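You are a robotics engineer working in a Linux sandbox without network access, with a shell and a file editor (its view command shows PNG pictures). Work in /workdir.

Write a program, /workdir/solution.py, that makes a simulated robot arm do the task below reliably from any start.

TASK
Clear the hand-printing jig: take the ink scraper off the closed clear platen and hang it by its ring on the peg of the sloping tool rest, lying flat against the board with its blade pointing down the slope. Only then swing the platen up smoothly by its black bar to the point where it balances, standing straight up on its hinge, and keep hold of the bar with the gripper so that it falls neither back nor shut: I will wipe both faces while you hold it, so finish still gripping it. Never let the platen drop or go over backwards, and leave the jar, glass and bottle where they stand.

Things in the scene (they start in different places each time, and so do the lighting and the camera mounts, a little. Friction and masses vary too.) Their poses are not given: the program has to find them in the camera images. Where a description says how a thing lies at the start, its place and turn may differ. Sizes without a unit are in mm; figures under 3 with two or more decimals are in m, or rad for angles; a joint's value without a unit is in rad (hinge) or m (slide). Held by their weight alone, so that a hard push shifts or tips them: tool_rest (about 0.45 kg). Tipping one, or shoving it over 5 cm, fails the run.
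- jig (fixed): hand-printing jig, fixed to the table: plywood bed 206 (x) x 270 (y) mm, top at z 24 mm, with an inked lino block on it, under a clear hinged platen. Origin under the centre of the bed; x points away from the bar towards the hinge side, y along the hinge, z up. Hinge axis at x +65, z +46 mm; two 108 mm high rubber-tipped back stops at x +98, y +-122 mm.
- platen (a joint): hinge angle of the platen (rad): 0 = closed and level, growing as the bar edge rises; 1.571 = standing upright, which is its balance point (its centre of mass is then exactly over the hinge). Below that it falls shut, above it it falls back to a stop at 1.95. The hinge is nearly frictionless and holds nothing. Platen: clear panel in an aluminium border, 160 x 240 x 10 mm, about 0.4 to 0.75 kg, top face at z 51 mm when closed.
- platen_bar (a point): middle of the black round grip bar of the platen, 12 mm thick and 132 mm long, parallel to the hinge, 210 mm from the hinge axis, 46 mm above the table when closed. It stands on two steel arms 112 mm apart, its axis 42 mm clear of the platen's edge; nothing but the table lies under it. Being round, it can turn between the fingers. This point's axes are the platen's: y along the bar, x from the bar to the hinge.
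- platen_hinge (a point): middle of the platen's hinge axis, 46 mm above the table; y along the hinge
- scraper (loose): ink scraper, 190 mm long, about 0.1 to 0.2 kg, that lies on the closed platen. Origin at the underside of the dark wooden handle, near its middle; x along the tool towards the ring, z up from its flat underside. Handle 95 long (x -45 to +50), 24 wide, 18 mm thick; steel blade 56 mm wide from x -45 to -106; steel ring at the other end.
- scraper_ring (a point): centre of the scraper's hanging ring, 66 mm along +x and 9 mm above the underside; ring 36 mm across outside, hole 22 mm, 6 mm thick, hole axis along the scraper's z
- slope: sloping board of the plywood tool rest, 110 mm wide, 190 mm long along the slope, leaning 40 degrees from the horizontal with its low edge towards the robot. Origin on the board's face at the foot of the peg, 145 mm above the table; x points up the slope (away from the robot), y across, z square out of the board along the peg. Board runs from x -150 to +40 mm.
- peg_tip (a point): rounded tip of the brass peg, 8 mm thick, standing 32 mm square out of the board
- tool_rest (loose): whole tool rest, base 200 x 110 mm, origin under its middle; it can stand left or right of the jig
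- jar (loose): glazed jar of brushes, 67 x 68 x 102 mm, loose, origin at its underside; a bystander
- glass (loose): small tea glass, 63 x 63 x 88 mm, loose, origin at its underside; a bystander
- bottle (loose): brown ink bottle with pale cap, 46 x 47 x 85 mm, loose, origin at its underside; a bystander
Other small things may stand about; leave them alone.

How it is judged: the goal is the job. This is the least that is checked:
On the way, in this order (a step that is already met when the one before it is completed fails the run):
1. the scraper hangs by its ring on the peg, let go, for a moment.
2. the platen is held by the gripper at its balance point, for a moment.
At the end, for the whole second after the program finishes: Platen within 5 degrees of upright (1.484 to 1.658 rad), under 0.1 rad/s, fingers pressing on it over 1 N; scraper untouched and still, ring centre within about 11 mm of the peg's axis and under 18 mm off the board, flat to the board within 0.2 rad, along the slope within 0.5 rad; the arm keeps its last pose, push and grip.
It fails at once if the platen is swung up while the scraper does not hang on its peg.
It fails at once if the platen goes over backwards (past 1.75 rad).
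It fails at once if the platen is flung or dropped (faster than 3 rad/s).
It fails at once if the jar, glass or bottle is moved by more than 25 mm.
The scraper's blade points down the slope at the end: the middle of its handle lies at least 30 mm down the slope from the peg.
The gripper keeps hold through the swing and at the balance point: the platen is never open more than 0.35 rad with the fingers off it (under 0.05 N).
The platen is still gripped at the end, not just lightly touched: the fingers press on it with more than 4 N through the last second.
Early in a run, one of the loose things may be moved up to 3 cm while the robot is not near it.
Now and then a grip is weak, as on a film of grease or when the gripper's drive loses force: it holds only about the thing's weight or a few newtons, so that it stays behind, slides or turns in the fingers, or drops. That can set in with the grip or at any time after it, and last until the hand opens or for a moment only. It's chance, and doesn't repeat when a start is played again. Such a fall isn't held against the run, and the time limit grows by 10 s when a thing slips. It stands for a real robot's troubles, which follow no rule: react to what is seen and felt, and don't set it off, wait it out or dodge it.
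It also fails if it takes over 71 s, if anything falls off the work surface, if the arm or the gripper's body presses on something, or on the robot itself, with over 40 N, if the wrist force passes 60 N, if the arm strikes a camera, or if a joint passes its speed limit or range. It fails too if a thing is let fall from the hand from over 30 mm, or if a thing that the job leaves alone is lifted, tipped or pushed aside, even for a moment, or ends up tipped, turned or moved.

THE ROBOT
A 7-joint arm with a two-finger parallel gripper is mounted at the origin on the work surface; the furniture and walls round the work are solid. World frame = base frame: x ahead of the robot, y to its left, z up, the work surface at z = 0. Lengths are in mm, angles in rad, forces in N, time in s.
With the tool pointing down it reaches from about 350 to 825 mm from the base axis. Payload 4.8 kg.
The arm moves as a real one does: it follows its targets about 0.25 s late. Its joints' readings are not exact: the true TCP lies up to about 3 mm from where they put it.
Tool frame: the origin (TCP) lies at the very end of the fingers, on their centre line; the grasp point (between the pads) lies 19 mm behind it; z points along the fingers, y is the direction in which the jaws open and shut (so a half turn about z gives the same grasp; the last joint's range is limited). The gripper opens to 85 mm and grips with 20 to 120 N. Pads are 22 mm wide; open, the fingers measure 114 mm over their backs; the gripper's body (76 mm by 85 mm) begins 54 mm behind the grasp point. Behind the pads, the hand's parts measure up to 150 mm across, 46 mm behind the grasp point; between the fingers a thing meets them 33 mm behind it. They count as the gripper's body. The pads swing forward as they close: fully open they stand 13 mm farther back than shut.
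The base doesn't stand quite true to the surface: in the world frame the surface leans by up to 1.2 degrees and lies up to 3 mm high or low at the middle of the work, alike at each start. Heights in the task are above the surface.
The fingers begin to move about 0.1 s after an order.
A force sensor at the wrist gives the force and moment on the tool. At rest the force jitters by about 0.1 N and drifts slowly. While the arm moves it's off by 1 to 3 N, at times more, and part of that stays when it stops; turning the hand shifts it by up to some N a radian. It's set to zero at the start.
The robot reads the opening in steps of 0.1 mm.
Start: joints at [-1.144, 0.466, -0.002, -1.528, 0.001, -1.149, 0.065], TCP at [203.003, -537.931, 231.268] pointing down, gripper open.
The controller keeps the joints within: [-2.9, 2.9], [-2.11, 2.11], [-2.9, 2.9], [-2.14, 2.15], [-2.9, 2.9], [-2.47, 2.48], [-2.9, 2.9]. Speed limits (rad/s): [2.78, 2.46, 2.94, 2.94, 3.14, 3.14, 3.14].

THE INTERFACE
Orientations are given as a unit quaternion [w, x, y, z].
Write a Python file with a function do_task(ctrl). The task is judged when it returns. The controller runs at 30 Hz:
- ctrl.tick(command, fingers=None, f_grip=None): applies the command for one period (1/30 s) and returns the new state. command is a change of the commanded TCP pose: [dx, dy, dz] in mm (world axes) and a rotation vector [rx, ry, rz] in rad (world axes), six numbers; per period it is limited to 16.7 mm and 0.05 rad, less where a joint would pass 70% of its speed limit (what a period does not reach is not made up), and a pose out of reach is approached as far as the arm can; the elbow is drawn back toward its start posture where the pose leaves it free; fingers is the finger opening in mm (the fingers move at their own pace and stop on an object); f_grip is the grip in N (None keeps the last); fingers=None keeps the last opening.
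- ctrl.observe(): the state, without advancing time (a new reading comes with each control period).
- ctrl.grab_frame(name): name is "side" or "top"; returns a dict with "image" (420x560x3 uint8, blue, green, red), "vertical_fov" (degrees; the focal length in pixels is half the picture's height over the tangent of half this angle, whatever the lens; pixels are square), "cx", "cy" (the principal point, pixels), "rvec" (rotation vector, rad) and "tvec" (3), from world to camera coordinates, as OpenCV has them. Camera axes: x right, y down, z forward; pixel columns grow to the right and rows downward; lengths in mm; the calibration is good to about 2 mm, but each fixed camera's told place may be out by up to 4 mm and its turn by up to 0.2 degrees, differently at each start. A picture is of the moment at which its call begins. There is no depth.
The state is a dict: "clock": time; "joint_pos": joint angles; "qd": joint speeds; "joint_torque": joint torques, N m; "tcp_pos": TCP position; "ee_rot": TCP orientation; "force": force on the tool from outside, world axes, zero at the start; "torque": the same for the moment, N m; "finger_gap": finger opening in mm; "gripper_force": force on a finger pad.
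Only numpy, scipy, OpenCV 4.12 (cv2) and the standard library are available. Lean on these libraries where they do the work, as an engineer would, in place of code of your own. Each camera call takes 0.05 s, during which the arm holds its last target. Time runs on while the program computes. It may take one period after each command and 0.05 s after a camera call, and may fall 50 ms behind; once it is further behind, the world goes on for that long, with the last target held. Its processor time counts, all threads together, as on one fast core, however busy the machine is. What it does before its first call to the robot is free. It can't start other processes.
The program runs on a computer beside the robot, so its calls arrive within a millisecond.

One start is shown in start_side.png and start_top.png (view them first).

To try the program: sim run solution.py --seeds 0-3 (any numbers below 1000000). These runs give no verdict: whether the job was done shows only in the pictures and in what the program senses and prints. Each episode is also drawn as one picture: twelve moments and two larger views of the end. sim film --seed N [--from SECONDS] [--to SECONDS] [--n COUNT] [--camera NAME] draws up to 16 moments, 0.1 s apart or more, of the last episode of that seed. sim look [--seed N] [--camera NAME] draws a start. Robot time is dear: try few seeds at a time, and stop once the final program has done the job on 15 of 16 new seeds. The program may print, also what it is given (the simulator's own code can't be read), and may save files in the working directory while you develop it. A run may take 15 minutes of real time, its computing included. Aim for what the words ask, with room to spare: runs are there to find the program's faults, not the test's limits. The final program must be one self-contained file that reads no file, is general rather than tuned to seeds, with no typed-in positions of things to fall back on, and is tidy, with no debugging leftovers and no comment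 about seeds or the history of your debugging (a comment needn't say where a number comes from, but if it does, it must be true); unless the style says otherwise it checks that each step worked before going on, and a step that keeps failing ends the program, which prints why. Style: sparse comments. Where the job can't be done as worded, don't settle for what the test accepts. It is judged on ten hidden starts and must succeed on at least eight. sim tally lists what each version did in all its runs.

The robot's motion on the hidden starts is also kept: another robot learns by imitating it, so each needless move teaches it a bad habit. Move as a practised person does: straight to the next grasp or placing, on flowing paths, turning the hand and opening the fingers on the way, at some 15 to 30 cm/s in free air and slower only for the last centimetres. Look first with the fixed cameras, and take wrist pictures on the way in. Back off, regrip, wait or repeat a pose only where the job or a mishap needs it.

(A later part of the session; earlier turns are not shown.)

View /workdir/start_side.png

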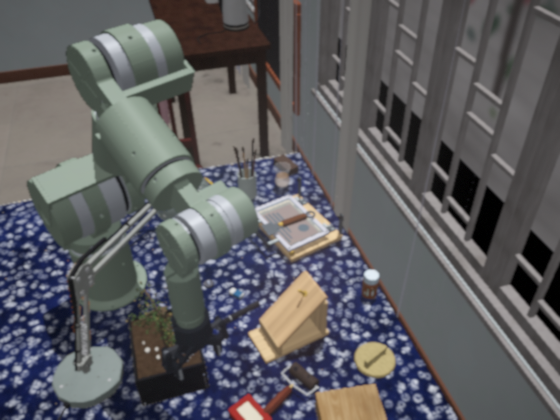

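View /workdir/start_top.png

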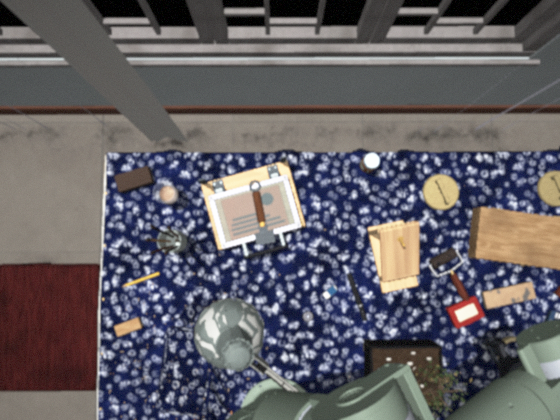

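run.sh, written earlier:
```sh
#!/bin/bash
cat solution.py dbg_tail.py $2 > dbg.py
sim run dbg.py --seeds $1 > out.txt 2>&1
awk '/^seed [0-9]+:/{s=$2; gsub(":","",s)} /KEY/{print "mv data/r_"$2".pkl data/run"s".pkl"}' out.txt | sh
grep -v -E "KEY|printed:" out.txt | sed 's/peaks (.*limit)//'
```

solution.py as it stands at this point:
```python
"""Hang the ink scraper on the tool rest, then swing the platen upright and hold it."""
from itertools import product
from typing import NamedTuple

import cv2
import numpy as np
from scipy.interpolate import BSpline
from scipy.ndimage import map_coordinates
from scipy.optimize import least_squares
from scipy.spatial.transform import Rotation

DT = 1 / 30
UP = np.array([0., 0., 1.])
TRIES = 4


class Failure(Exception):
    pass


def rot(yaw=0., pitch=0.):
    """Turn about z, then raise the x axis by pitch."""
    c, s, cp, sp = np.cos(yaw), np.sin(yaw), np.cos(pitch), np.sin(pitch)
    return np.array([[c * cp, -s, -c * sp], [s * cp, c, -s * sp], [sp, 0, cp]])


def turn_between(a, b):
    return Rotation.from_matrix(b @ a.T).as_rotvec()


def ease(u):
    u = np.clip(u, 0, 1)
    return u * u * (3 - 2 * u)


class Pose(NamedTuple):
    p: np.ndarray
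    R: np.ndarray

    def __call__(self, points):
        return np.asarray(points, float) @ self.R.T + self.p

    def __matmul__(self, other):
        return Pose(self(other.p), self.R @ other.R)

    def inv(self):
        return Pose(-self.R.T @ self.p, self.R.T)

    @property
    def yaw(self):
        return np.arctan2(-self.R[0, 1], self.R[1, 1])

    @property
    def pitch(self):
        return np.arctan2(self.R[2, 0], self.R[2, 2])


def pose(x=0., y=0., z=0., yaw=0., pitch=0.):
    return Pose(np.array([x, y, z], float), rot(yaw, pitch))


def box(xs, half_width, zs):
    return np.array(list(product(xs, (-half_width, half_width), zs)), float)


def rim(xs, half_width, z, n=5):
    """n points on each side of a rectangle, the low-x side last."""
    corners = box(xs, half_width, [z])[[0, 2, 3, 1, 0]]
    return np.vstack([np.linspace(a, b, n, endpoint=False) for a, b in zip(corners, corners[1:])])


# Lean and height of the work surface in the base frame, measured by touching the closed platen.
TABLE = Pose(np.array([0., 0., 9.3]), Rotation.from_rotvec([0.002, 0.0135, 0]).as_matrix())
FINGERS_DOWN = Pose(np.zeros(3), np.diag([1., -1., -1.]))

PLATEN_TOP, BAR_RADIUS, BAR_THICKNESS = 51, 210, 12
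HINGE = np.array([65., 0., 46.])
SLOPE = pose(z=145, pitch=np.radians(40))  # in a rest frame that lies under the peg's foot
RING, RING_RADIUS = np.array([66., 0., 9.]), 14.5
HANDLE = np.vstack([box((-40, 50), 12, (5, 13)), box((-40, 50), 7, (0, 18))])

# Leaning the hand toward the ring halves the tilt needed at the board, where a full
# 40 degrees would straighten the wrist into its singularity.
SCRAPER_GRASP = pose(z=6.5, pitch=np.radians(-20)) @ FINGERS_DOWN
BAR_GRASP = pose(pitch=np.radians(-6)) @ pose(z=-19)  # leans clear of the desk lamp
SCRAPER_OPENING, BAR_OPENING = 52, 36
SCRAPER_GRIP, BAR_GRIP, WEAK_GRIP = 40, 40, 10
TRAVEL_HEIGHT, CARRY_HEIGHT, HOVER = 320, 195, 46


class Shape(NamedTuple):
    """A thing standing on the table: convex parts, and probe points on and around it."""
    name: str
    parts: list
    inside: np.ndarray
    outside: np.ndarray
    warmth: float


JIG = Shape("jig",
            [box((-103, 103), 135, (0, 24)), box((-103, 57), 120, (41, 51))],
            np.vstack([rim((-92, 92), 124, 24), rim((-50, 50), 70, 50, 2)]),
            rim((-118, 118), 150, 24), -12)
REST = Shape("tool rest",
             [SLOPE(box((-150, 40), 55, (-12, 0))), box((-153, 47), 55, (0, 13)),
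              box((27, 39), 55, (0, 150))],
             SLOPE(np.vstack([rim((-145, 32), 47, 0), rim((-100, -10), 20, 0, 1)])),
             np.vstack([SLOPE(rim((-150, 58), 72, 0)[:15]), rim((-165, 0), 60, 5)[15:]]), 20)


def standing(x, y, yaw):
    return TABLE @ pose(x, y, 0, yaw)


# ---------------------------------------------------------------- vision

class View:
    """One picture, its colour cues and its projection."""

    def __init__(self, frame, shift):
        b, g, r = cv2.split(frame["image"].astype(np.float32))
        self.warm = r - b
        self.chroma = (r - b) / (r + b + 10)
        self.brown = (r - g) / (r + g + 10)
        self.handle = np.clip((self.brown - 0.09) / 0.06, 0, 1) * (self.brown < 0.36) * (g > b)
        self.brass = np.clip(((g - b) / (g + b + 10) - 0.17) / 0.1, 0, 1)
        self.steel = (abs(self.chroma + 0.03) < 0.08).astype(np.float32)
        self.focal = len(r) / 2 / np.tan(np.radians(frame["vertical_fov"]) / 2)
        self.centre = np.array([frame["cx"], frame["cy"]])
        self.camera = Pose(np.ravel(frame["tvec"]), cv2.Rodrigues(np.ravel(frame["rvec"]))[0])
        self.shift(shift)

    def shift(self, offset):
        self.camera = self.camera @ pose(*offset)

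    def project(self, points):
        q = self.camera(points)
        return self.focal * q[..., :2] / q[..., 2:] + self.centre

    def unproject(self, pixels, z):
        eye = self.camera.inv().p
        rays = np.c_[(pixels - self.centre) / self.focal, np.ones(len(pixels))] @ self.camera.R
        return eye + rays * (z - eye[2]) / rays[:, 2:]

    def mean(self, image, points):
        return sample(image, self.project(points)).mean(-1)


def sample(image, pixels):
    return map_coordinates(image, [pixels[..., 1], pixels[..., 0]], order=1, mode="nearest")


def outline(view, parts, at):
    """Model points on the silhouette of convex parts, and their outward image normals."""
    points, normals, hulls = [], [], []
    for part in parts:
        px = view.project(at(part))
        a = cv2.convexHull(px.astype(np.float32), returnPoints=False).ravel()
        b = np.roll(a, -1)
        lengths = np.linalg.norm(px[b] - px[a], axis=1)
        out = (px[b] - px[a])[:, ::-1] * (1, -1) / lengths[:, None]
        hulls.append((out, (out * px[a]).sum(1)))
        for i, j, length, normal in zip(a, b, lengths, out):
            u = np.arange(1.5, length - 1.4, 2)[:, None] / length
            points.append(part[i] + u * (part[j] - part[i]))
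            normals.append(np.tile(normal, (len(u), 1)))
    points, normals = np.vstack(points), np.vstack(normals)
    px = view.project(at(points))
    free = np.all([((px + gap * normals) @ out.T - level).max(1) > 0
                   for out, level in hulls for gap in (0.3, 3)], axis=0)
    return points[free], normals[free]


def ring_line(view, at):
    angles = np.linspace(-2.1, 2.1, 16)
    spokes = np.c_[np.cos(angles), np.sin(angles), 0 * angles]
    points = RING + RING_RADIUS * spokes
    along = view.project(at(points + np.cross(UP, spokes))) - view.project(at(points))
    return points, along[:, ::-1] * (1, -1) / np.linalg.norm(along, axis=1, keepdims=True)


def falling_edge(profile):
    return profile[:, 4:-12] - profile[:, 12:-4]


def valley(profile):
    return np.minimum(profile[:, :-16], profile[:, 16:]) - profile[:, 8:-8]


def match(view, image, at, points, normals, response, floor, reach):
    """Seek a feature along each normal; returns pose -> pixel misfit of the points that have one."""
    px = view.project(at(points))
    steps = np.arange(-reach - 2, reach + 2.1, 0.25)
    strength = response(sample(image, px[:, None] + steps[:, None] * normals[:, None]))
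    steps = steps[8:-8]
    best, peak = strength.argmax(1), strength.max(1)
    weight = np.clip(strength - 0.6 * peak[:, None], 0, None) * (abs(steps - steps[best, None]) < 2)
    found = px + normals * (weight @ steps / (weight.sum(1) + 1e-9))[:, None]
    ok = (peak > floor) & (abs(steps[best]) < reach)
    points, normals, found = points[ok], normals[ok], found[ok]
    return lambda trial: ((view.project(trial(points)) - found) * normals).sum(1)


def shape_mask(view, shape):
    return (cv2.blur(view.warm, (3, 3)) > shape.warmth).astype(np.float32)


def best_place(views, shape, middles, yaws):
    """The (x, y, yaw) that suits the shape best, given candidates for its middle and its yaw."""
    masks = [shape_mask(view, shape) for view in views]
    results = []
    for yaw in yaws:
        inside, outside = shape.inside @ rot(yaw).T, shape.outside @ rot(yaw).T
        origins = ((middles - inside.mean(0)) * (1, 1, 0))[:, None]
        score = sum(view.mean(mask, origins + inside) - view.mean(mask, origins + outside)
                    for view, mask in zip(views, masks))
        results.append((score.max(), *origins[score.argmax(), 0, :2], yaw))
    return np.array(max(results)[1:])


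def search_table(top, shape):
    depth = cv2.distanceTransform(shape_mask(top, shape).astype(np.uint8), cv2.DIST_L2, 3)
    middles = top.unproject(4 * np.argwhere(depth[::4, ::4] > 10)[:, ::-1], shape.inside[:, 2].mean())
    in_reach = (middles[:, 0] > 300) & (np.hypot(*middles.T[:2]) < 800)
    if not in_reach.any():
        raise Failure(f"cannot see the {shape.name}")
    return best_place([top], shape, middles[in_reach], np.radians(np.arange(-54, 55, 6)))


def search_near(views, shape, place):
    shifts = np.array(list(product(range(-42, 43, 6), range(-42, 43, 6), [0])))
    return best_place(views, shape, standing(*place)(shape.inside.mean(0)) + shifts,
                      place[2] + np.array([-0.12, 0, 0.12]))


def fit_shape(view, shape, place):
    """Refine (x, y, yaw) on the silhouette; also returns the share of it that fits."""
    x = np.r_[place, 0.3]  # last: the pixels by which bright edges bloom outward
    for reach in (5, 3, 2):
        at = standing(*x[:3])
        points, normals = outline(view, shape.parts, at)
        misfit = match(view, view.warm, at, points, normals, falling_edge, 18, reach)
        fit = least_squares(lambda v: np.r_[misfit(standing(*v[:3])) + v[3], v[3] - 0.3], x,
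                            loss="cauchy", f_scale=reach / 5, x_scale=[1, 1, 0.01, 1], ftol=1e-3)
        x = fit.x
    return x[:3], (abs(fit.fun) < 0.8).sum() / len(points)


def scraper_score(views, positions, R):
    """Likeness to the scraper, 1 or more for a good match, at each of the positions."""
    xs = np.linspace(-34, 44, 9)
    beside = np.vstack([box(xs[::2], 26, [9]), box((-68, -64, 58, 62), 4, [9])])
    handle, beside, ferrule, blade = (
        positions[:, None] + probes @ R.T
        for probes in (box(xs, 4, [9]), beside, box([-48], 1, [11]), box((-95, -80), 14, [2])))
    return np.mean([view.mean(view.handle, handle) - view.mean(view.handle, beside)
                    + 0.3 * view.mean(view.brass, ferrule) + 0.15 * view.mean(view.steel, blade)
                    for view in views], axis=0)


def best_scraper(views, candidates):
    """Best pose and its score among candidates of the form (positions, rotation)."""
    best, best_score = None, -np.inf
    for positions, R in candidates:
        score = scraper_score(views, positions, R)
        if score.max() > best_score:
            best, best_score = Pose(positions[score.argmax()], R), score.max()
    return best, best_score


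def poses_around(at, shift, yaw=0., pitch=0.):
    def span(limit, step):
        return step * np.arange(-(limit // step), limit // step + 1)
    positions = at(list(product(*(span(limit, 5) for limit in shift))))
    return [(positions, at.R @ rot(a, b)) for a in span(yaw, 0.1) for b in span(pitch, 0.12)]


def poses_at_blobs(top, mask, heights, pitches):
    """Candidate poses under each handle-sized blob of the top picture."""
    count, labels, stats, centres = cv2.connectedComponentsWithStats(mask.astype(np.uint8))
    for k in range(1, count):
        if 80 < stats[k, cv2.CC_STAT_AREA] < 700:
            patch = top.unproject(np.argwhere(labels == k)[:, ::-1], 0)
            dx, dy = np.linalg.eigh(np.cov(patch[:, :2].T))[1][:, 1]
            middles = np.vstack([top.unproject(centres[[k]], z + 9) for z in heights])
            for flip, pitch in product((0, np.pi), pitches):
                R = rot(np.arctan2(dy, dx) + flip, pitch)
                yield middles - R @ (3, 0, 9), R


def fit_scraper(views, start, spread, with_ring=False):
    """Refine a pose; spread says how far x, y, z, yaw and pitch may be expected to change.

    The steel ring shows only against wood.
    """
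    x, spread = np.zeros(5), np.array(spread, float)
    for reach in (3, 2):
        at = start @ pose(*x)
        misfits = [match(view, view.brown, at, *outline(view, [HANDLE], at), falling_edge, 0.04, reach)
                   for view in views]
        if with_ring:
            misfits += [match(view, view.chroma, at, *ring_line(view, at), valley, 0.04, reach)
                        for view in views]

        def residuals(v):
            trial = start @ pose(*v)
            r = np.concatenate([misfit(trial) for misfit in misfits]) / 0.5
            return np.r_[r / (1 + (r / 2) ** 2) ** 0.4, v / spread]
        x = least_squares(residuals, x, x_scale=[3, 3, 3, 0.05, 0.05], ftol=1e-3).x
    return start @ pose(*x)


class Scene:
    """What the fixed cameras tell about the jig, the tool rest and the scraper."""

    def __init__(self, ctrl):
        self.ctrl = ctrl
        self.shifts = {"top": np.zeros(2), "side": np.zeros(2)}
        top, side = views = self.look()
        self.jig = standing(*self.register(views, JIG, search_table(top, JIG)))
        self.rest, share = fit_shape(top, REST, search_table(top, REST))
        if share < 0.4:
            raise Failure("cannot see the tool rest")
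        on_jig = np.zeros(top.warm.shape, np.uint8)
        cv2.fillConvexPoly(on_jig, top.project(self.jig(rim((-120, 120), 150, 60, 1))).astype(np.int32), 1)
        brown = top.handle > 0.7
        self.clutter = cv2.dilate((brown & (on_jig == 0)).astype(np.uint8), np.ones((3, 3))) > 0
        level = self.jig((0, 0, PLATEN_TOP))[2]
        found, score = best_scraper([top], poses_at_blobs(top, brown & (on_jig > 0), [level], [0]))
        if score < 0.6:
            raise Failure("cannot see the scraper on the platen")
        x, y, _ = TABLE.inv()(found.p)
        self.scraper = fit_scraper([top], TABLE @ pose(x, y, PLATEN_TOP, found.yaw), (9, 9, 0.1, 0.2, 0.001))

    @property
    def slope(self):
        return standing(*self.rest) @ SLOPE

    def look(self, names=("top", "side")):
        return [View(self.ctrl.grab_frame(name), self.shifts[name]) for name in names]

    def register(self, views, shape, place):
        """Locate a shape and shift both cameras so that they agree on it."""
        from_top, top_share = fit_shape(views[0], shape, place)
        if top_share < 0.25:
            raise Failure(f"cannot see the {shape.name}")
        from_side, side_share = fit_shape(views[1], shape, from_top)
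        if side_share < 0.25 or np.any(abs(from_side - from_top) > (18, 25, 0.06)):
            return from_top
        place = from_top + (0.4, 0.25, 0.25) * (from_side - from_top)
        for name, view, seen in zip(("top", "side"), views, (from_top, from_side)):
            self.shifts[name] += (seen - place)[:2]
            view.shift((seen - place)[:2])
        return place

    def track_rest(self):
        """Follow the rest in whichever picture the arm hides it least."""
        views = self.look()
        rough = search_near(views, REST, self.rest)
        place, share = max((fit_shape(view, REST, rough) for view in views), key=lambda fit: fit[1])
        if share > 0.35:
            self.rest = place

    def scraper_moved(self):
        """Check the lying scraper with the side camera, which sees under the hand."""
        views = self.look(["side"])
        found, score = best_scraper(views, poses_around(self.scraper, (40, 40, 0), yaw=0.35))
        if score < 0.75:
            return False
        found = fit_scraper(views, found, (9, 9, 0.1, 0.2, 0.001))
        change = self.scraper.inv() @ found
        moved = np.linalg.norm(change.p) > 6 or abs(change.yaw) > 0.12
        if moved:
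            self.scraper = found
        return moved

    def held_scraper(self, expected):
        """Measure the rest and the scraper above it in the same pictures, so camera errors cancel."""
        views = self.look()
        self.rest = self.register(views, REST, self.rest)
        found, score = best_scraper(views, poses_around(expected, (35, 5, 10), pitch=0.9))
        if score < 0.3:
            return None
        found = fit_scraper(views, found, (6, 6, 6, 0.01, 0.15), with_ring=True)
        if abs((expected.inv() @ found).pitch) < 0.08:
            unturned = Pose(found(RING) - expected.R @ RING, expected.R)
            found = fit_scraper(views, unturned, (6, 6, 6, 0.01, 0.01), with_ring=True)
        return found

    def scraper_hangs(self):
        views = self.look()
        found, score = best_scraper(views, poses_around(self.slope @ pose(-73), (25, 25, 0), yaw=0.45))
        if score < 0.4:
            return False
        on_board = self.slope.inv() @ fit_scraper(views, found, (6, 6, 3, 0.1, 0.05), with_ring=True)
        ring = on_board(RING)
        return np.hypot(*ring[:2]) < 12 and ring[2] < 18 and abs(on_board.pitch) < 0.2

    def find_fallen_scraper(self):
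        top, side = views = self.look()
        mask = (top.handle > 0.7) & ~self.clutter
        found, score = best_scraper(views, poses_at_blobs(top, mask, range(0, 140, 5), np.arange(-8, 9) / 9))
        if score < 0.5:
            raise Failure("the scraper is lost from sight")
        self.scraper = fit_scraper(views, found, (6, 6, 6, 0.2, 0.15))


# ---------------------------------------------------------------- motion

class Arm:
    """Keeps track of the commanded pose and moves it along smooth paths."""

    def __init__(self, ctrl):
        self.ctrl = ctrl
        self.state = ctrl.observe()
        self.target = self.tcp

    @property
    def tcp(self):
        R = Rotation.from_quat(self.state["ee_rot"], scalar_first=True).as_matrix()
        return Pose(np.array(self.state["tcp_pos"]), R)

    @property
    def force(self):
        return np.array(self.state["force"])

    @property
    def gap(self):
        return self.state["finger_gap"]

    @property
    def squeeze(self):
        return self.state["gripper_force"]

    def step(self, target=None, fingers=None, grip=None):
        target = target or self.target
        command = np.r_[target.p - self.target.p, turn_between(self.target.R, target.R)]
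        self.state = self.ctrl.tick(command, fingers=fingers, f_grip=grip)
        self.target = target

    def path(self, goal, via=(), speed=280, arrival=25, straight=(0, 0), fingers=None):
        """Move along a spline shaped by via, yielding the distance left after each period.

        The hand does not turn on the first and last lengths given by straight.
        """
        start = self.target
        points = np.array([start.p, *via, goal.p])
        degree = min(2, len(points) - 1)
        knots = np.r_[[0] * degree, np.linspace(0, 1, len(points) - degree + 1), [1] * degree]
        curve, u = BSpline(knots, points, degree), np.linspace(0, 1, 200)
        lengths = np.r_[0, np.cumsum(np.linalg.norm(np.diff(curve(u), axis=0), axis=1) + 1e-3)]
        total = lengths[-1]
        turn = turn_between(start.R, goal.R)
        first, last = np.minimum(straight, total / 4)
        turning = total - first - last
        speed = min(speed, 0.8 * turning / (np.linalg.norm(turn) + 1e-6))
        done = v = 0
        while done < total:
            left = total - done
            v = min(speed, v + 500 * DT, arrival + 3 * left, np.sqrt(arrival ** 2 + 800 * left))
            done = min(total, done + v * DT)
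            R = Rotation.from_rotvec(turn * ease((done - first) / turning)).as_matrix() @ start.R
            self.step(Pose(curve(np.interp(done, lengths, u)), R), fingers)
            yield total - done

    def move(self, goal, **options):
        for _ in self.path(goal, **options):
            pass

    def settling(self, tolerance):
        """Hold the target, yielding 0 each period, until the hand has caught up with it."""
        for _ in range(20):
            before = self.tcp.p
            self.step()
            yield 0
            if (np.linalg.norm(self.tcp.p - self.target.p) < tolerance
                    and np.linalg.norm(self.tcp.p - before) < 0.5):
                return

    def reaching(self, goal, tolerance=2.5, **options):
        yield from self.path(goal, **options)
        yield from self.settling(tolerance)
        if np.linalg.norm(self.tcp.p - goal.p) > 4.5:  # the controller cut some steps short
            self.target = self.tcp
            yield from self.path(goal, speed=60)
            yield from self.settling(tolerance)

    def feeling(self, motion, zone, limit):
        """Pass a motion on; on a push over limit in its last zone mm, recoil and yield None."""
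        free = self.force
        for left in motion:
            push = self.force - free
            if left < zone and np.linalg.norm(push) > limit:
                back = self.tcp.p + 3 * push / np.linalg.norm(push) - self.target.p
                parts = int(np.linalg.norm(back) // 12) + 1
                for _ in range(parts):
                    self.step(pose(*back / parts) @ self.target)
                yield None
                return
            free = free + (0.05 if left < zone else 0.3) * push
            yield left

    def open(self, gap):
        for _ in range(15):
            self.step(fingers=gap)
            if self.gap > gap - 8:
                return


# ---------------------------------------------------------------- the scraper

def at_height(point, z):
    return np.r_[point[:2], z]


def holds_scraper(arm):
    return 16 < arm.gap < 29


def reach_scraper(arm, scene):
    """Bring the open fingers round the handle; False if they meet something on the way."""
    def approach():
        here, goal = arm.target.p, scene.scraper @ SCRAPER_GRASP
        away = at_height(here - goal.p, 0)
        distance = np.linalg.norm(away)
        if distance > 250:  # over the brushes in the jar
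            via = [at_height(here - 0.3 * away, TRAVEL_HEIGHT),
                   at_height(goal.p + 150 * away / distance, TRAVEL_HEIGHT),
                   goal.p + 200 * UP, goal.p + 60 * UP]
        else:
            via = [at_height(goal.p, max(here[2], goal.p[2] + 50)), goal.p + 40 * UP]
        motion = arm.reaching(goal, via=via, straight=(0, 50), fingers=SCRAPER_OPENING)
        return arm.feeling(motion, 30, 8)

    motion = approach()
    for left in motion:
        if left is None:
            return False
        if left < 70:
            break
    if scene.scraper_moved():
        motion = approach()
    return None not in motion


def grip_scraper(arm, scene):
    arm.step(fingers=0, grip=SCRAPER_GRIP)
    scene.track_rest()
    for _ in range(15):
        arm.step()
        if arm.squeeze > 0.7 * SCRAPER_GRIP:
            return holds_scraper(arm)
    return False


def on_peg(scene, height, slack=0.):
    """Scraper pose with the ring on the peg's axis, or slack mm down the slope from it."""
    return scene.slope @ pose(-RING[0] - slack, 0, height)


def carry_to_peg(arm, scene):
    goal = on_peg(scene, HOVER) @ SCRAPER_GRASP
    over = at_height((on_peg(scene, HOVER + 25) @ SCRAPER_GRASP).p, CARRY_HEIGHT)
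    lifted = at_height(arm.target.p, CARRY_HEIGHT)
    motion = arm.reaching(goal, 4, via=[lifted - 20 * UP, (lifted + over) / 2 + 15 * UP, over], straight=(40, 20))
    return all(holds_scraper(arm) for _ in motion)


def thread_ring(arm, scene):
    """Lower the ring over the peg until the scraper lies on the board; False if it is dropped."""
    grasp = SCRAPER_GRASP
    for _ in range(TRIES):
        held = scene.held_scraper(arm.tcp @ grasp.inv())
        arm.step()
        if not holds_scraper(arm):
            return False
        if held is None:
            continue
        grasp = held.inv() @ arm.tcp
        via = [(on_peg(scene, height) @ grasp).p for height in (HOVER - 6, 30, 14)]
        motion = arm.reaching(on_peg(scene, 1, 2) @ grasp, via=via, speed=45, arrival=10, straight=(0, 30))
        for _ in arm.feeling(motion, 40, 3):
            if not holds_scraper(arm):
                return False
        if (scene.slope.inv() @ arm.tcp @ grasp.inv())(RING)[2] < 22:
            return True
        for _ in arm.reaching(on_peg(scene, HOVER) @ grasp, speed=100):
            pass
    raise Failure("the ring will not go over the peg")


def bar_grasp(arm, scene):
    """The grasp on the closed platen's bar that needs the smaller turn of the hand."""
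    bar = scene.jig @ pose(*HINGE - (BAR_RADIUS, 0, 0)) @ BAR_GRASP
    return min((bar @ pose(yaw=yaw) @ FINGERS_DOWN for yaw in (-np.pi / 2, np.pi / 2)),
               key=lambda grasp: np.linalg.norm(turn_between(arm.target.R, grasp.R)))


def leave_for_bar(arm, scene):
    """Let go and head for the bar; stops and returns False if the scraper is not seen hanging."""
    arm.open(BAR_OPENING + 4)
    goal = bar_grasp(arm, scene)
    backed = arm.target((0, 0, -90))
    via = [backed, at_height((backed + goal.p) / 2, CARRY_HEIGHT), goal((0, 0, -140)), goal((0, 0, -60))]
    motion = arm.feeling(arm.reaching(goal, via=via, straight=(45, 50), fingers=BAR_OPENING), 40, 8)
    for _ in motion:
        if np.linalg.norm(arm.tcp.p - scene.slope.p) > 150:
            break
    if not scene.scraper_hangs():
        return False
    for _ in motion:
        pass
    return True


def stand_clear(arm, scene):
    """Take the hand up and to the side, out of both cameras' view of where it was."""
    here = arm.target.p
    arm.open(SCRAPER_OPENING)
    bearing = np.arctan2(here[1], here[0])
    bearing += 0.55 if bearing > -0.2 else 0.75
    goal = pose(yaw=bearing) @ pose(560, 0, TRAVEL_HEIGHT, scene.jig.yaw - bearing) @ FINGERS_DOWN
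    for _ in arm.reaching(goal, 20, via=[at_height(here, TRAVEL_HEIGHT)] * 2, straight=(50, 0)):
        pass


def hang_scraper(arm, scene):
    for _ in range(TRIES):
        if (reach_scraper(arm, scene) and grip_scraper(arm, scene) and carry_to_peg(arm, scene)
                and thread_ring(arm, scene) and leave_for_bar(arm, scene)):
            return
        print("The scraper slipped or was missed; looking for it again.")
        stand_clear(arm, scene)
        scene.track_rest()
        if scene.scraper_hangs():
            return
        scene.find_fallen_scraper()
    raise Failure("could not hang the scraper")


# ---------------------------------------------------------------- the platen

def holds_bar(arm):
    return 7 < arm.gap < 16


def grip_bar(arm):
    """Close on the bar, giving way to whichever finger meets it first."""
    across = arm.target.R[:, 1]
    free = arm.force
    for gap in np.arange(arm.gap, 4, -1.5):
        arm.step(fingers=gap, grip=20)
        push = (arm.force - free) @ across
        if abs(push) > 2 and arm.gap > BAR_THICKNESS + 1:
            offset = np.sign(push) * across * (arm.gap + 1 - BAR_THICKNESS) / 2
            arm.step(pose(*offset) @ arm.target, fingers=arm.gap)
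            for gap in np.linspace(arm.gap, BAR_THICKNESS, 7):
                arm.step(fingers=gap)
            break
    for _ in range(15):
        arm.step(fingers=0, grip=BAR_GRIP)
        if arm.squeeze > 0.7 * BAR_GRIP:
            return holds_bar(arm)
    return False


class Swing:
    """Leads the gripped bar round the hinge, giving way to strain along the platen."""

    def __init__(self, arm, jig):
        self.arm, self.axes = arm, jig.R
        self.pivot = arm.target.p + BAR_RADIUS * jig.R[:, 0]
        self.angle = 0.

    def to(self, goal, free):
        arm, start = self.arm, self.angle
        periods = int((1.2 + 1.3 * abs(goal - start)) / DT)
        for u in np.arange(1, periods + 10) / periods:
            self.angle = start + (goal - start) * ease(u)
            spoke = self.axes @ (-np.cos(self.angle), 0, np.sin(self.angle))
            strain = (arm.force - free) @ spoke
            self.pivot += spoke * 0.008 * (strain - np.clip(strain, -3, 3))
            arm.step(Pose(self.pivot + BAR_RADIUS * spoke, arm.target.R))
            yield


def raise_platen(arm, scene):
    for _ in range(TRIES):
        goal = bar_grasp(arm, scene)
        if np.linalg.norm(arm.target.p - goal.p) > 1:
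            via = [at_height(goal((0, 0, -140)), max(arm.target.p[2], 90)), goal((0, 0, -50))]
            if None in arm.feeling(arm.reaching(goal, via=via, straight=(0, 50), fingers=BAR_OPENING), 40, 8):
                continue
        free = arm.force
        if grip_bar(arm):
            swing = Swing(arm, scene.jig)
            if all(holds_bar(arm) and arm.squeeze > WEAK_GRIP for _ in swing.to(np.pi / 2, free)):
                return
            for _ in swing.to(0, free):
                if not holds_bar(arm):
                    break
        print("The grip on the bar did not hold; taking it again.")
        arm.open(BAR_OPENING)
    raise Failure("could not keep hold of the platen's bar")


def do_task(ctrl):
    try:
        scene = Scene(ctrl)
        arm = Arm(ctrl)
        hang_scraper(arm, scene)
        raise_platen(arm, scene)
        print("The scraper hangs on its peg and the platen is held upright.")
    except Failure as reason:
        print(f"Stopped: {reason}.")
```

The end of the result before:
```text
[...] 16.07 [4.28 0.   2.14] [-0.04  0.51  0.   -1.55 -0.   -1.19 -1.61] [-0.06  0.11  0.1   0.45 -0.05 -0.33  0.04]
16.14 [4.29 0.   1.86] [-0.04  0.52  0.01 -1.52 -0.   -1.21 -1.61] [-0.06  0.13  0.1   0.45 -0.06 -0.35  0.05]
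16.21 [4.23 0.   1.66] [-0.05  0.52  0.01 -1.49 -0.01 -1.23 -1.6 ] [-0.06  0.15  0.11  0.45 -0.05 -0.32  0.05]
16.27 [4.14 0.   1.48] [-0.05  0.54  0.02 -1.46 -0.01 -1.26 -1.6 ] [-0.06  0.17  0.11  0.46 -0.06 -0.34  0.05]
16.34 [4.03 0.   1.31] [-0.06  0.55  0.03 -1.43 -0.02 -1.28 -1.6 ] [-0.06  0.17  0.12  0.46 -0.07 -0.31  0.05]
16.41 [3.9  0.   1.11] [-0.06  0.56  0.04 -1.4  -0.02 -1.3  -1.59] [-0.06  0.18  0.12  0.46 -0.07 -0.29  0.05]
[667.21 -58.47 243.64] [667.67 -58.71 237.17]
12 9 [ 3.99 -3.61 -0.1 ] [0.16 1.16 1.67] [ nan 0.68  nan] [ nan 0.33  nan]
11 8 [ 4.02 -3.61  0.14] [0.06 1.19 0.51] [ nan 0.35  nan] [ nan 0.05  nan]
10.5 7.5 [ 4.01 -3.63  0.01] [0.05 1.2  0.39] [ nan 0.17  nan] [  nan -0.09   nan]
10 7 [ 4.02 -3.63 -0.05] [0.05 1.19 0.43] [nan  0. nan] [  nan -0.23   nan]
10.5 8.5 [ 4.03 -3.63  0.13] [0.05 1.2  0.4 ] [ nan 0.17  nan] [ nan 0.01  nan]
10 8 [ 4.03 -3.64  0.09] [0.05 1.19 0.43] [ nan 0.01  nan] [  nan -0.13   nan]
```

```bash
cd /workdir; cat > ed.py <<'E'
def edit(pairs,f='solution.py'):
    s=open(f).read()
    for p in pairs:
        if len(p)==2:
            assert s.count(p[0])==1,(s.count(p[0]),p[0]); s=s.replace(*p)
        else:
            assert s.count(p[0])==1,p[0]; i=s.index(p[0]); j=s.index(p[1],i); s=s[:i]+p[2]+s[j:]
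    open(f,'w').write(s)
E
cat > p1.py <<'E'
from ed import edit
edit([
("HANDLE = np.vstack(","BAR_GRASP =",'''HANDLE = np.array([(x, 10.3 * np.cos(a), 9 + 8.3 * np.sin(a))  # as far as it looks brown
                   for x in (-40, 49) for a in np.arange(12) * np.pi / 6])

'''),
("SCRAPER_GRIP, BAR_GRIP, WEAK_GRIP = 40, 40, 10","SCRAPER_GRIP, BAR_GRIP, WEAK_GRIP = 40, 30, 10"),
("320, 195, 46","320, 195, 48"),
("        for i, j, length, normal in zip","    points, normals = np.vstack",'''        ends = np.cumsum(lengths)
        stations = np.arange(0.5, ends[-1], 1.5)
        k = np.searchsorted(ends, stations)
        points.append(part[b[k]] + (part[a[k]] - part[b[k]]) * ((ends[k] - stations) / lengths[k])[:, None])
        normals.append(out[k])
'''),
("        self.scraper = fit_scraper([top], TABLE","    @property\n    def slope",'''        self.scraper = fit_scraper([top], TABLE @ pose(x, y, PLATEN_TOP, found.yaw), LYING_SPREAD)
        self.shifts["side"] += (fit_scraper([side], self.scraper, LYING_SPREAD).p - self.scraper.p)[:2]
        self.top_camera = top.camera.inv().p

'''),
("found = fit_scraper(views, found, (9, 9, 0.1, 0.2, 0.001))","found = fit_scraper(views, found, LYING_SPREAD)"),
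("TRAVEL_HEIGHT, CARRY_HEIGHT, HOVER =","LYING_SPREAD = (9, 9, 0.1, 0.2, 0.001)\nTRAVEL_HEIGHT, CARRY_HEIGHT, HOVER ="),
("np.linalg.norm(change.p) > 6 or","np.linalg.norm(change.p) > 7 or"),
("def reach_scraper(arm, scene):",'''def scraper_grasp(scene):
    """The hand's pose on the scraper, leaning toward the ring.

    At the board the hand then tilts just enough for the top camera to see the ring
    past the wrist; the full 40 degrees would straighten the wrist into its singularity.
    """
    sight = scene.top_camera - scene.slope.p
    lean = np.clip(np.radians(19) + sight[0] / sight[2], 0.2, 0.4)
    return pose(z=2.7 + 11 * np.sin(lean), pitch=-lean) @ FINGERS_DOWN


def reach_scraper(arm, scene, grasp):'''),
("scene.scraper @ SCRAPER_GRASP","scene.scraper @ grasp"),
("def reaching(self, goal, tolerance=2.5,","def reaching(self, goal, tolerance=3.5,"),
("goal.p) > 4.5:","goal.p) > tolerance + 2:"),
("def on_peg(","def leave_for_bar",'''def on_peg(scene, height):
    """Scraper pose parallel to the board, with the ring on the peg's axis."""
    return scene.slope @ pose(-RING[0], 0, height)


def ring_on_slope(arm, scene, grasp):
    return (scene.slope.inv() @ arm.tcp @ grasp.inv())(RING)


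def carry_to_peg(arm, scene, grasp):
    over = at_height((on_peg(scene, HOVER + 25) @ grasp).p, CARRY_HEIGHT)
    lifted = at_height(arm.target.p, CARRY_HEIGHT)
    via = [lifted - 20 * UP, (lifted + over) / 2 + 15 * UP, over]
    motion = arm.reaching(on_peg(scene, HOVER) @ grasp, 5, via=via, straight=(40, 20))
    return all(holds_scraper(arm) for _ in motion)


def lowering(arm, scene, grasp):
    """Go down the peg's axis, slowing while joint friction has the ring off the peg's tip."""
    height, trim = HOVER - 8, np.zeros(2)
    for left in arm.path(on_peg(scene, height) @ grasp, speed=60):
        yield height + left
    while height > 1:
        ring = ring_on_slope(arm, scene, grasp)
        speed = min(45, 10 + 3 * height) if ring[2] < 30 else np.clip(50 - 10 * np.hypot(*ring[:2]), 6, 30)
        height -= speed * DT
        trim -= 0.015 * ring[:2]
        arm.step(on_peg(scene, height) @ pose(*trim) @ grasp)
        yield height
    yield from arm.settling(3)


def thread_ring(arm, scene, grasp):
    """Lower the ring over the peg until the scraper lies on the board; False if it is dropped."""
    for _ in range(TRIES):
        held = scene.held_scraper(arm.tcp @ grasp.inv())
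        arm.step()
        if not holds_scraper(arm):
            return False
        if held is None:
            continue
        grasp = held.inv() @ arm.tcp
        if not all(holds_scraper(arm) for _ in arm.feeling(lowering(arm, scene, grasp), 38, 3.5)):
            return False
        if ring_on_slope(arm, scene, grasp)[2] < 22:
            return True
        for _ in arm.reaching(on_peg(scene, HOVER) @ grasp, speed=100):
            pass
    raise Failure("the ring will not go over the peg")


def bar_grasp(arm, scene):
    """The grasp on the closed platen's bar that needs the smaller turn of the wrist."""
    bar = scene.jig @ pose(*HINGE - (BAR_RADIUS, 0, 0)) @ BAR_GRASP
    carried = rot(bearing(bar.p) - bearing(arm.target.p)) @ arm.target.R
    return min((bar @ pose(yaw=yaw) @ FINGERS_DOWN for yaw in (-np.pi / 2, np.pi / 2)),
               key=lambda grasp: np.linalg.norm(turn_between(carried, grasp.R)))


'''),
("def ease(u):","def bearing(point):\n    return np.arctan2(point[1], point[0])\n\n\ndef ease(u):"),
("    bearing = np.arctan2(here","    for _ in arm.reaching(goal, 20",'''    aside = bearing(here) + 0.65
    goal = pose(yaw=aside) @ pose(560, 0, TRAVEL_HEIGHT, scene.jig.yaw - aside) @ FINGERS_DOWN
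'''),
("        if (reach_scraper(arm, scene) and","            return\n",'''        grasp = scraper_grasp(scene)
        if (reach_scraper(arm, scene, grasp) and grip_scraper(arm, scene) and carry_to_peg(arm, scene, grasp)
                and thread_ring(arm, scene, grasp) and leave_for_bar(arm, scene)):
'''),
("    for gap in np.arange(arm.gap, 4, -1.5):","class Swing",'''    for gap in np.arange(arm.gap - 4, 4, -1.6):
        arm.step(fingers=gap, grip=BAR_GRIP)
        push = (arm.force - free) @ across
        if abs(push) > 2 or arm.squeeze > 2:
            play = max(0, arm.gap + 0.5 - BAR_THICKNESS) / 2
            shift = (arm.tcp.p - arm.target.p) @ across + np.sign(push) * play
            centred = pose(*shift * across) @ arm.target
            for gap in np.linspace(arm.gap, BAR_THICKNESS, 1 + min(7, int(3 * play))):
                arm.step(centred, fingers=gap)
            break
    for _ in range(15):
        arm.step(fingers=0)
        if arm.squeeze > 1.5 * WEAK_GRIP:
            return holds_bar(arm)
    return False


'''),
('giving way to strain along the platen."""','giving way to strain in the platen\'s plane."""'),
("1.2 + 1.3 * abs","1.2 + 1.5 * abs"),
("periods + 10)","periods + 14)"),
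("            strain = (arm.force","            arm.step(Pose(self.pivot",'''            plane = np.array([spoke, self.axes[:, 1]])
            strain = plane @ (arm.force - free)
            self.pivot += 0.008 * (strain - np.clip(strain, -3, 3)) @ plane
'''),
])
E
python3 p1.py; sed -i 's/^for w,h,x0,x1 in.*/for w,h,x0,x1 in((10.3,8.3,-40,49),):/; /^for sd in range(4)/,/^print(log/d' t6.py; python3 t6.py; ./run.sh 4-11
```

```text
10.3 8.3 [-0.03  0.02  0.16] [0.29 0.04 0.62] [-0.01  0.11 -0.05] [ 0.25 -0.05  0.25]
seed 4: ran (47.47 s, 0.05 s of it while the program computed)
  : {'wrist_N': 53.23, 'joint_speed': 0.4}
      3.5 scraper_moved False  [-0.  -1.9  0.   0.1 -0. ] [1.08]
      4.6 reach_scraper True gap 52.0 sq 0 min 0 dF 5 jig [577.1 109.6   1.7   2.8  -0.8] rest [594.52 343.74  -0.01] err [-1.17 -1.52  1.64]
      5.0 grip_scraper True gap 22.9 sq 39 min 0 dF 7 [612.39 334.97  -0.01]
      7.5 carry_to_peg True gap 22.9 sq 39 min 39 dF 3 
      7.5 held_scraper   [-0.6 10.1 -4.6 -0.5 -0.3] [0.8] rest [613.65 337.54   0.  ]
      9.8 thread_ring True gap 22.9 sq 39 min 39 dF 2 [-64.65  -8.87  12.22]
     11.2 scraper_hangs False  ring [-13.52  -0.68   2.26] [-0.7 -0.2] [1.35]
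     11.2 leave_for_bar False gap 36.0 sq 0 min 0 dF 4 
    The scraper slipped or was missed; looking for it again.
     14.2 stand_clear None gap 52.0 sq 0 min 0 dF 4 
     14.2 scraper_hangs False  ring [-13.77  -0.51   3.36] [ 0.2 -0.1] [1.37]
     14.2 find_fallen_scraper None  [555.9 338.7  88.2   2.7  43.1] [1.25]
     16.3 scraper_moved False  [ 0.3  0.5 -0.  -2.5  0. ] [1.29]
     17.4 reach_scraper True gap 52.0 sq 0 min 0 dF 3 jig [577.1 109.6   1.7   2.8  -0.8] rest [614.67 337.15  -0.02] err [ 0.31 -0.38  2.17]
     17.7 grip_scraper True gap 24.0 sq 39 min 0 dF 36 [615.11 337.05  -0.01]
     19.3 carry_to_peg True gap 23.6 sq 39 min 38 dF 29 
     19.3 held_scraper   [ 4.5  8.7 -0.6 -0.9 -1.1] [0.85] rest [615.13 341.35  -0.02]
     21.6 thread_ring True gap 23.6 sq 39 min 39 dF 1 [-69.93  -8.16   7.78]
     23.0 scraper_hangs False  ring [-12.43   2.42   6.09] [1.3 0.3] [1.41]
     23.0 leave_for_bar False gap 36.0 sq 0 min 0 dF 3 
    The scraper slipped or was missed; looking for it again.
     26.0 stand_clear None gap 52.0 sq 0 min 0 dF 4 
     26.0 scraper_hangs False  ring [-12.07   2.01   6.09] [1.7 0.2] [1.4]
     26.0 find_fallen_scraper None  [556.  344.5  91.3   4.1  43.2] [1.27]
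     28.2 scraper_moved False  [ 0.2  0.1 -0.  -2.5  0. ] [1.28]
     29.2 reach_scraper True gap 52.0 sq 0 min 0 dF 2 jig [577.1 109.6   1.7   2.8  -0.8] rest [614.91 341.42  -0.03] err [ 0.43 -0.16  2.3 ]
     29.5 grip_scraper True gap 24.2 sq 38 min 0 dF 22 [614.55 341.49   0.  ]
     31.1 carry_to_peg True gap 23.7 sq 38 min 37 dF 27 
     31.1 held_scraper   [ 3.   6.8 -2.5 -1.7 -1. ] [0.84] rest [615.79 340.25  -0.02]
     33.3 thread_ring True gap 23.7 sq 38 min 38 dF 1 [-68.07  -6.28   9.76]
     34.8 scraper_hangs False  ring [-12.07  -0.92   5.94] [-2.9  0.2] [1.4]
     34.8 leave_for_bar False gap 36.0 sq 0 min 0 dF 3 
    The scraper slipped or was missed; looking for it again.
     37.8 stand_clear None gap 52.0 sq 0 min 0 dF 5 
     37.8 scraper_hangs True  ring [-11.68  -0.99   5.43] [-2.4  0.1] [1.39]
     42.1 grip_bar True gap 11.0 sq 33 min 0 dF 32 [-143.48   -1.     26.17]
     46.1 raise_platen None gap 11.0 sq 35 min 0 dF 54 [ 71.47   0.3  235.56]
    The scraper hangs on its peg and the platen is held upright.
seed 5: ran (19.17 s, 0.05 s of it while the program computed)
  : {'wrist_N': 30.14, 'joint_speed': 0.55}
      3.2 scraper_moved False  [-0.1 -0.2 -0.   0.1  0. ] [1.45]
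      4.2 reach_scraper True gap 52.0 sq 0 min 0 dF 3 jig [612.2 -40.9   1.  -13.5  -0.8] rest [ 611.77 -337.95   -0.14] err [-0.04 -2.29  2.44]
      4.5 grip_scraper True gap 23.0 sq 41 min 0 dF 33 [ 585.53 -326.18   -0.14]
      7.1 carry_to_peg True gap 22.9 sq 39 min 39 dF 37 
      7.1 held_scraper   [ 3.1  4.5  0.4  1.1 -0.7] [0.98] rest [ 586.36 -327.     -0.14]
      9.3 thread_ring True gap 22.9 sq 39 min 39 dF 1 [-70.41  -6.67   7.69]
     10.7 scraper_hangs True  ring [-8.63 -1.44  9.71] [-0.5  0. ] [1.38]
     13.0 leave_for_bar True gap 36.0 sq 0 min 0 dF 8 
     13.8 grip_bar True gap 11.0 sq 33 min 0 dF 19 [-145.35   -0.08   27.41]
     17.8 raise_platen None gap 10.9 sq 29 min 0 dF 31 [ 62.01   0.27 241.92]
    The scraper hangs on its peg and the platen is held upright.
seed 6: ran (19.33 s, 0.05 s of it while the program computed)
  : {'wrist_N': 45.57, 'joint_speed': 0.52}
      3.2 scraper_moved False  [ 0.  -0.7 -0.  -0.1  0. ] [1.4]
      4.3 reach_scraper True gap 52.0 sq 0 min 0 dF 5 jig [636.5 -60.4   0.6  -7.6  -0.8] rest [ 632.67 -322.15    0.18] err [-0.42 -1.2   2.34]
      4.6 grip_scraper True gap 23.0 sq 40 min 0 dF 27 [ 656.03 -324.89    0.18]
      7.2 carry_to_peg True gap 22.9 sq 39 min 38 dF 20 
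      7.2 held_scraper   [ 1.7  1.4 -2.   0.6 -0.9] [0.93] rest [ 656.25 -324.95    0.18]
      9.4 thread_ring True gap 22.9 sq 40 min 39 dF 7 [-69.79  -3.47  10.19]
     10.8 scraper_hangs True  ring [-9.79 -2.09  9.67] [ 0.4 -1.1] [1.24]
     13.1 leave_for_bar True gap 36.0 sq 0 min 0 dF 9 
     14.0 grip_bar True gap 11.0 sq 32 min 0 dF 52 [-150.33   -0.45   28.  ]
     17.9 raise_platen None gap 10.9 sq 31 min 0 dF 52 [ 60.02   0.3  243.59]
    The scraper hangs on its peg and the platen is held upright.
seed 7: ran (19.52 s)
  : {'wrist_N': 26.12, 'joint_speed': 0.49}
      3.3 scraper_moved False  [-0.2 -1.2 -0.  -1.9 -0. ] [1.0]
      4.4 reach_scraper True gap 52.0 sq 0 min 0 dF 3 jig [617.3 -22.9   0.9 -18.9  -0.8] rest [649.07 237.    -0.11] err [-1.49 -1.1   1.64]
      4.7 grip_scraper True gap 22.9 sq 40 min 0 dF 5 [635.62 229.78  -0.11]
      7.2 carry_to_peg True gap 22.9 sq 39 min 39 dF 3 
      7.2 held_scraper   [-1.3  7.2 -0.4 -0.9 -0.1] [0.8] rest [635.89 229.82  -0.1 ]
      9.3 thread_ring True gap 22.9 sq 39 min 39 dF 1 [-66.09  -8.7    8.08]
     10.9 scraper_hangs True  ring [-10.    -0.77   8.27] [ 1.7 -0.1] [1.31]
     13.5 leave_for_bar True gap 36.0 sq 0 min 0 dF 6 
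     14.2 grip_bar True gap 11.0 sq 31 min 0 dF 13 [-146.02   -0.21   28.06]
     18.1 raise_platen None gap 10.9 sq 32 min 0 dF 27 [ 63.65  -0.17 239.91]
    The scraper hangs on its peg and the platen is held upright.
seed 8: ran (20.62 s)
  : {'wrist_N': 26.87, 'joint_speed': 0.35}
      3.5 scraper_moved False  [ 0.8 -1.6 -0.  -0.7 -0. ] [0.91]
      4.6 reach_scraper True gap 52.0 sq 0 min 0 dF 8 jig [615.3  96.6   1.2   5.   -0.8] rest [ 571.97 -330.94   -0.13] err [-1.09 -1.32  1.96]
      4.9 grip_scraper True gap 22.9 sq 39 min 0 dF 5 [ 587.15 -327.92   -0.12]
      7.8 carry_to_peg True gap 22.9 sq 39 min 39 dF 4 
      7.8 held_scraper   [ 2.8  1.2  0.3  0.5 -0.5] [0.86] rest [ 587.96 -327.51   -0.12]
     10.2 thread_ring True gap 22.9 sq 40 min 39 dF 8 [-68.79  -1.17   7.11]
     11.5 scraper_hangs True  ring [-8.29 -0.34  7.83] [-0.   0.1] [1.4]
     14.5 leave_for_bar True gap 36.0 sq 0 min 0 dF 13 
     15.2 grip_bar True gap 11.0 sq 33 min 0 dF 23 [-146.89   -0.32   27.67]
     19.2 raise_platen None gap 10.9 sq 32 min 0 dF 27 [ 63.32   0.47 242.24]
    The scraper hangs on its peg and the platen is held upright.
seed 9: ran (20.67 s, 0.06 s of it while the program computed)
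  : {'wrist_N': 39.95, 'joint_speed': 0.27}
      3.4 scraper_moved False  [-0.6 -0.4 -0.   0.2  0. ] [1.25]
      4.5 reach_scraper True gap 52.0 sq 0 min 0 dF 5 jig [602.7   8.4   1.2   6.6  -0.8] rest [ 470.15 -365.76   -0.21] err [-3.14 -1.21  0.83]
      4.9 grip_scraper True gap 22.9 sq 39 min 0 dF 22 [ 488.96 -358.39   -0.22]
      7.8 carry_to_peg True gap 22.9 sq 39 min 39 dF 14 
      7.8 held_scraper   [-3.   6.5 -3.1  0.4 -0.1] [0.74] rest [ 491.55 -358.64   -0.22]
     10.0 thread_ring True gap 22.9 sq 39 min 39 dF 1 [-62.69  -7.39  11.33]
     11.6 scraper_hangs True  ring [-9.25  0.06 10.  ] [ 0.9 -0. ] [1.19]
     14.4 leave_for_bar True gap 36.0 sq 0 min 0 dF 5 
     15.3 grip_bar True gap 11.0 sq 32 min 0 dF 43 [-149.51   -0.36   28.17]
     19.3 raise_platen None gap 10.9 sq 32 min 0 dF 43 [ 61.19   0.82 243.69]
    The scraper hangs on its peg and the platen is held upright.
seed 10: ran (19.87 s, 0.05 s of it while the program computed)
  : {'wrist_N': 23.6, 'joint_speed': 0.45}
      2.9 scraper_moved False  [ 0.3 -0.4  0.  -1.7  0. ] [0.98]
      4.0 reach_scraper True gap 52.0 sq 0 min 0 dF 3 jig [ 599.5 -112.     1.   -15.4   -0.8] rest [598.19 274.76  -0.08] err [-1.78 -0.63  1.63]
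      4.3 grip_scraper True gap 22.9 sq 40 min 0 dF 6 [606.34 256.94  -0.08]
      7.2 carry_to_peg True gap 22.9 sq 39 min 39 dF 3 
      7.2 held_scraper   [-1.   9.8 -2.8 -0.7 -0.5] [0.78] rest [605.3  255.31  -0.08]
      9.7 thread_ring True gap 22.9 sq 39 min 39 dF 1 [-64.55  -9.62  10.47]
     11.2 scraper_hangs True  ring [-10.66  -1.49   7.68] [ 0.8 -2. ] [1.15]
     13.9 leave_for_bar True gap 36.0 sq 0 min 0 dF 4 
     14.5 grip_bar True gap 11.0 sq 31 min 0 dF 13 [-146.2    -0.31   28.02]
     18.5 raise_platen None gap 10.9 sq 32 min 0 dF 25 [ 64.83   0.51 239.3 ]
    The scraper hangs on its peg and the platen is held upright.
seed 11: ran (19.57 s, 0.05 s of it while the program computed)
  : {'wrist_N': 34.2, 'joint_speed': 0.37}
      3.2 scraper_moved False  [-0.1 -0.1 -0.   1.3  0. ] [0.76]
      4.2 reach_scraper True gap 52.0 sq 0 min 0 dF 4 jig [576.9 -54.9   1.4 -20.6  -0.8] rest [642.52 277.52   0.01] err [-0.1  -2.27  2.41]
      4.6 grip_scraper True gap 23.0 sq 41 min 0 dF 34 [633.9  303.11   0.  ]
      7.2 carry_to_peg True gap 22.9 sq 39 min 39 dF 36 
      7.2 held_scraper   [ 2.6  5.2  0.5 -0.5 -0. ] [0.68] rest [634.52 303.07   0.01]
      9.2 thread_ring True gap 22.9 sq 39 min 39 dF 1 [-68.29  -5.48   6.57]
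     10.7 scraper_hangs True  ring [-8.33  0.31  9.71] [0.2 0.6] [1.07]
     13.4 leave_for_bar True gap 36.0 sq 0 min 0 dF 3 
     14.2 grip_bar True gap 11.0 sq 33 min 0 dF 32 [-143.1    -0.88   26.74]
     18.2 raise_platen None gap 11.0 sq 30 min 0 dF 32 [ 67.69  -1.03 237.62]
    The scraper hangs on its peg and the platen is held upright.
seed 4 drawn, picture: /workdir/pics/film_32_4.png
seed 5 drawn, picture: /workdir/pics/film_32_5.png
seed 6 drawn, picture: /workdir/pics/film_32_6.png
seed 7 drawn, picture: /workdir/pics/film_32_7.png
seed 8 drawn, picture: /workdir/pics/film_32_8.png
seed 9 drawn, picture: /workdir/pics/film_32_9.png
seed 10 drawn, picture: /workdir/pics/film_32_10.png
seed 11 drawn, picture: /workdir/pics/film_32_11.png
8 run
```

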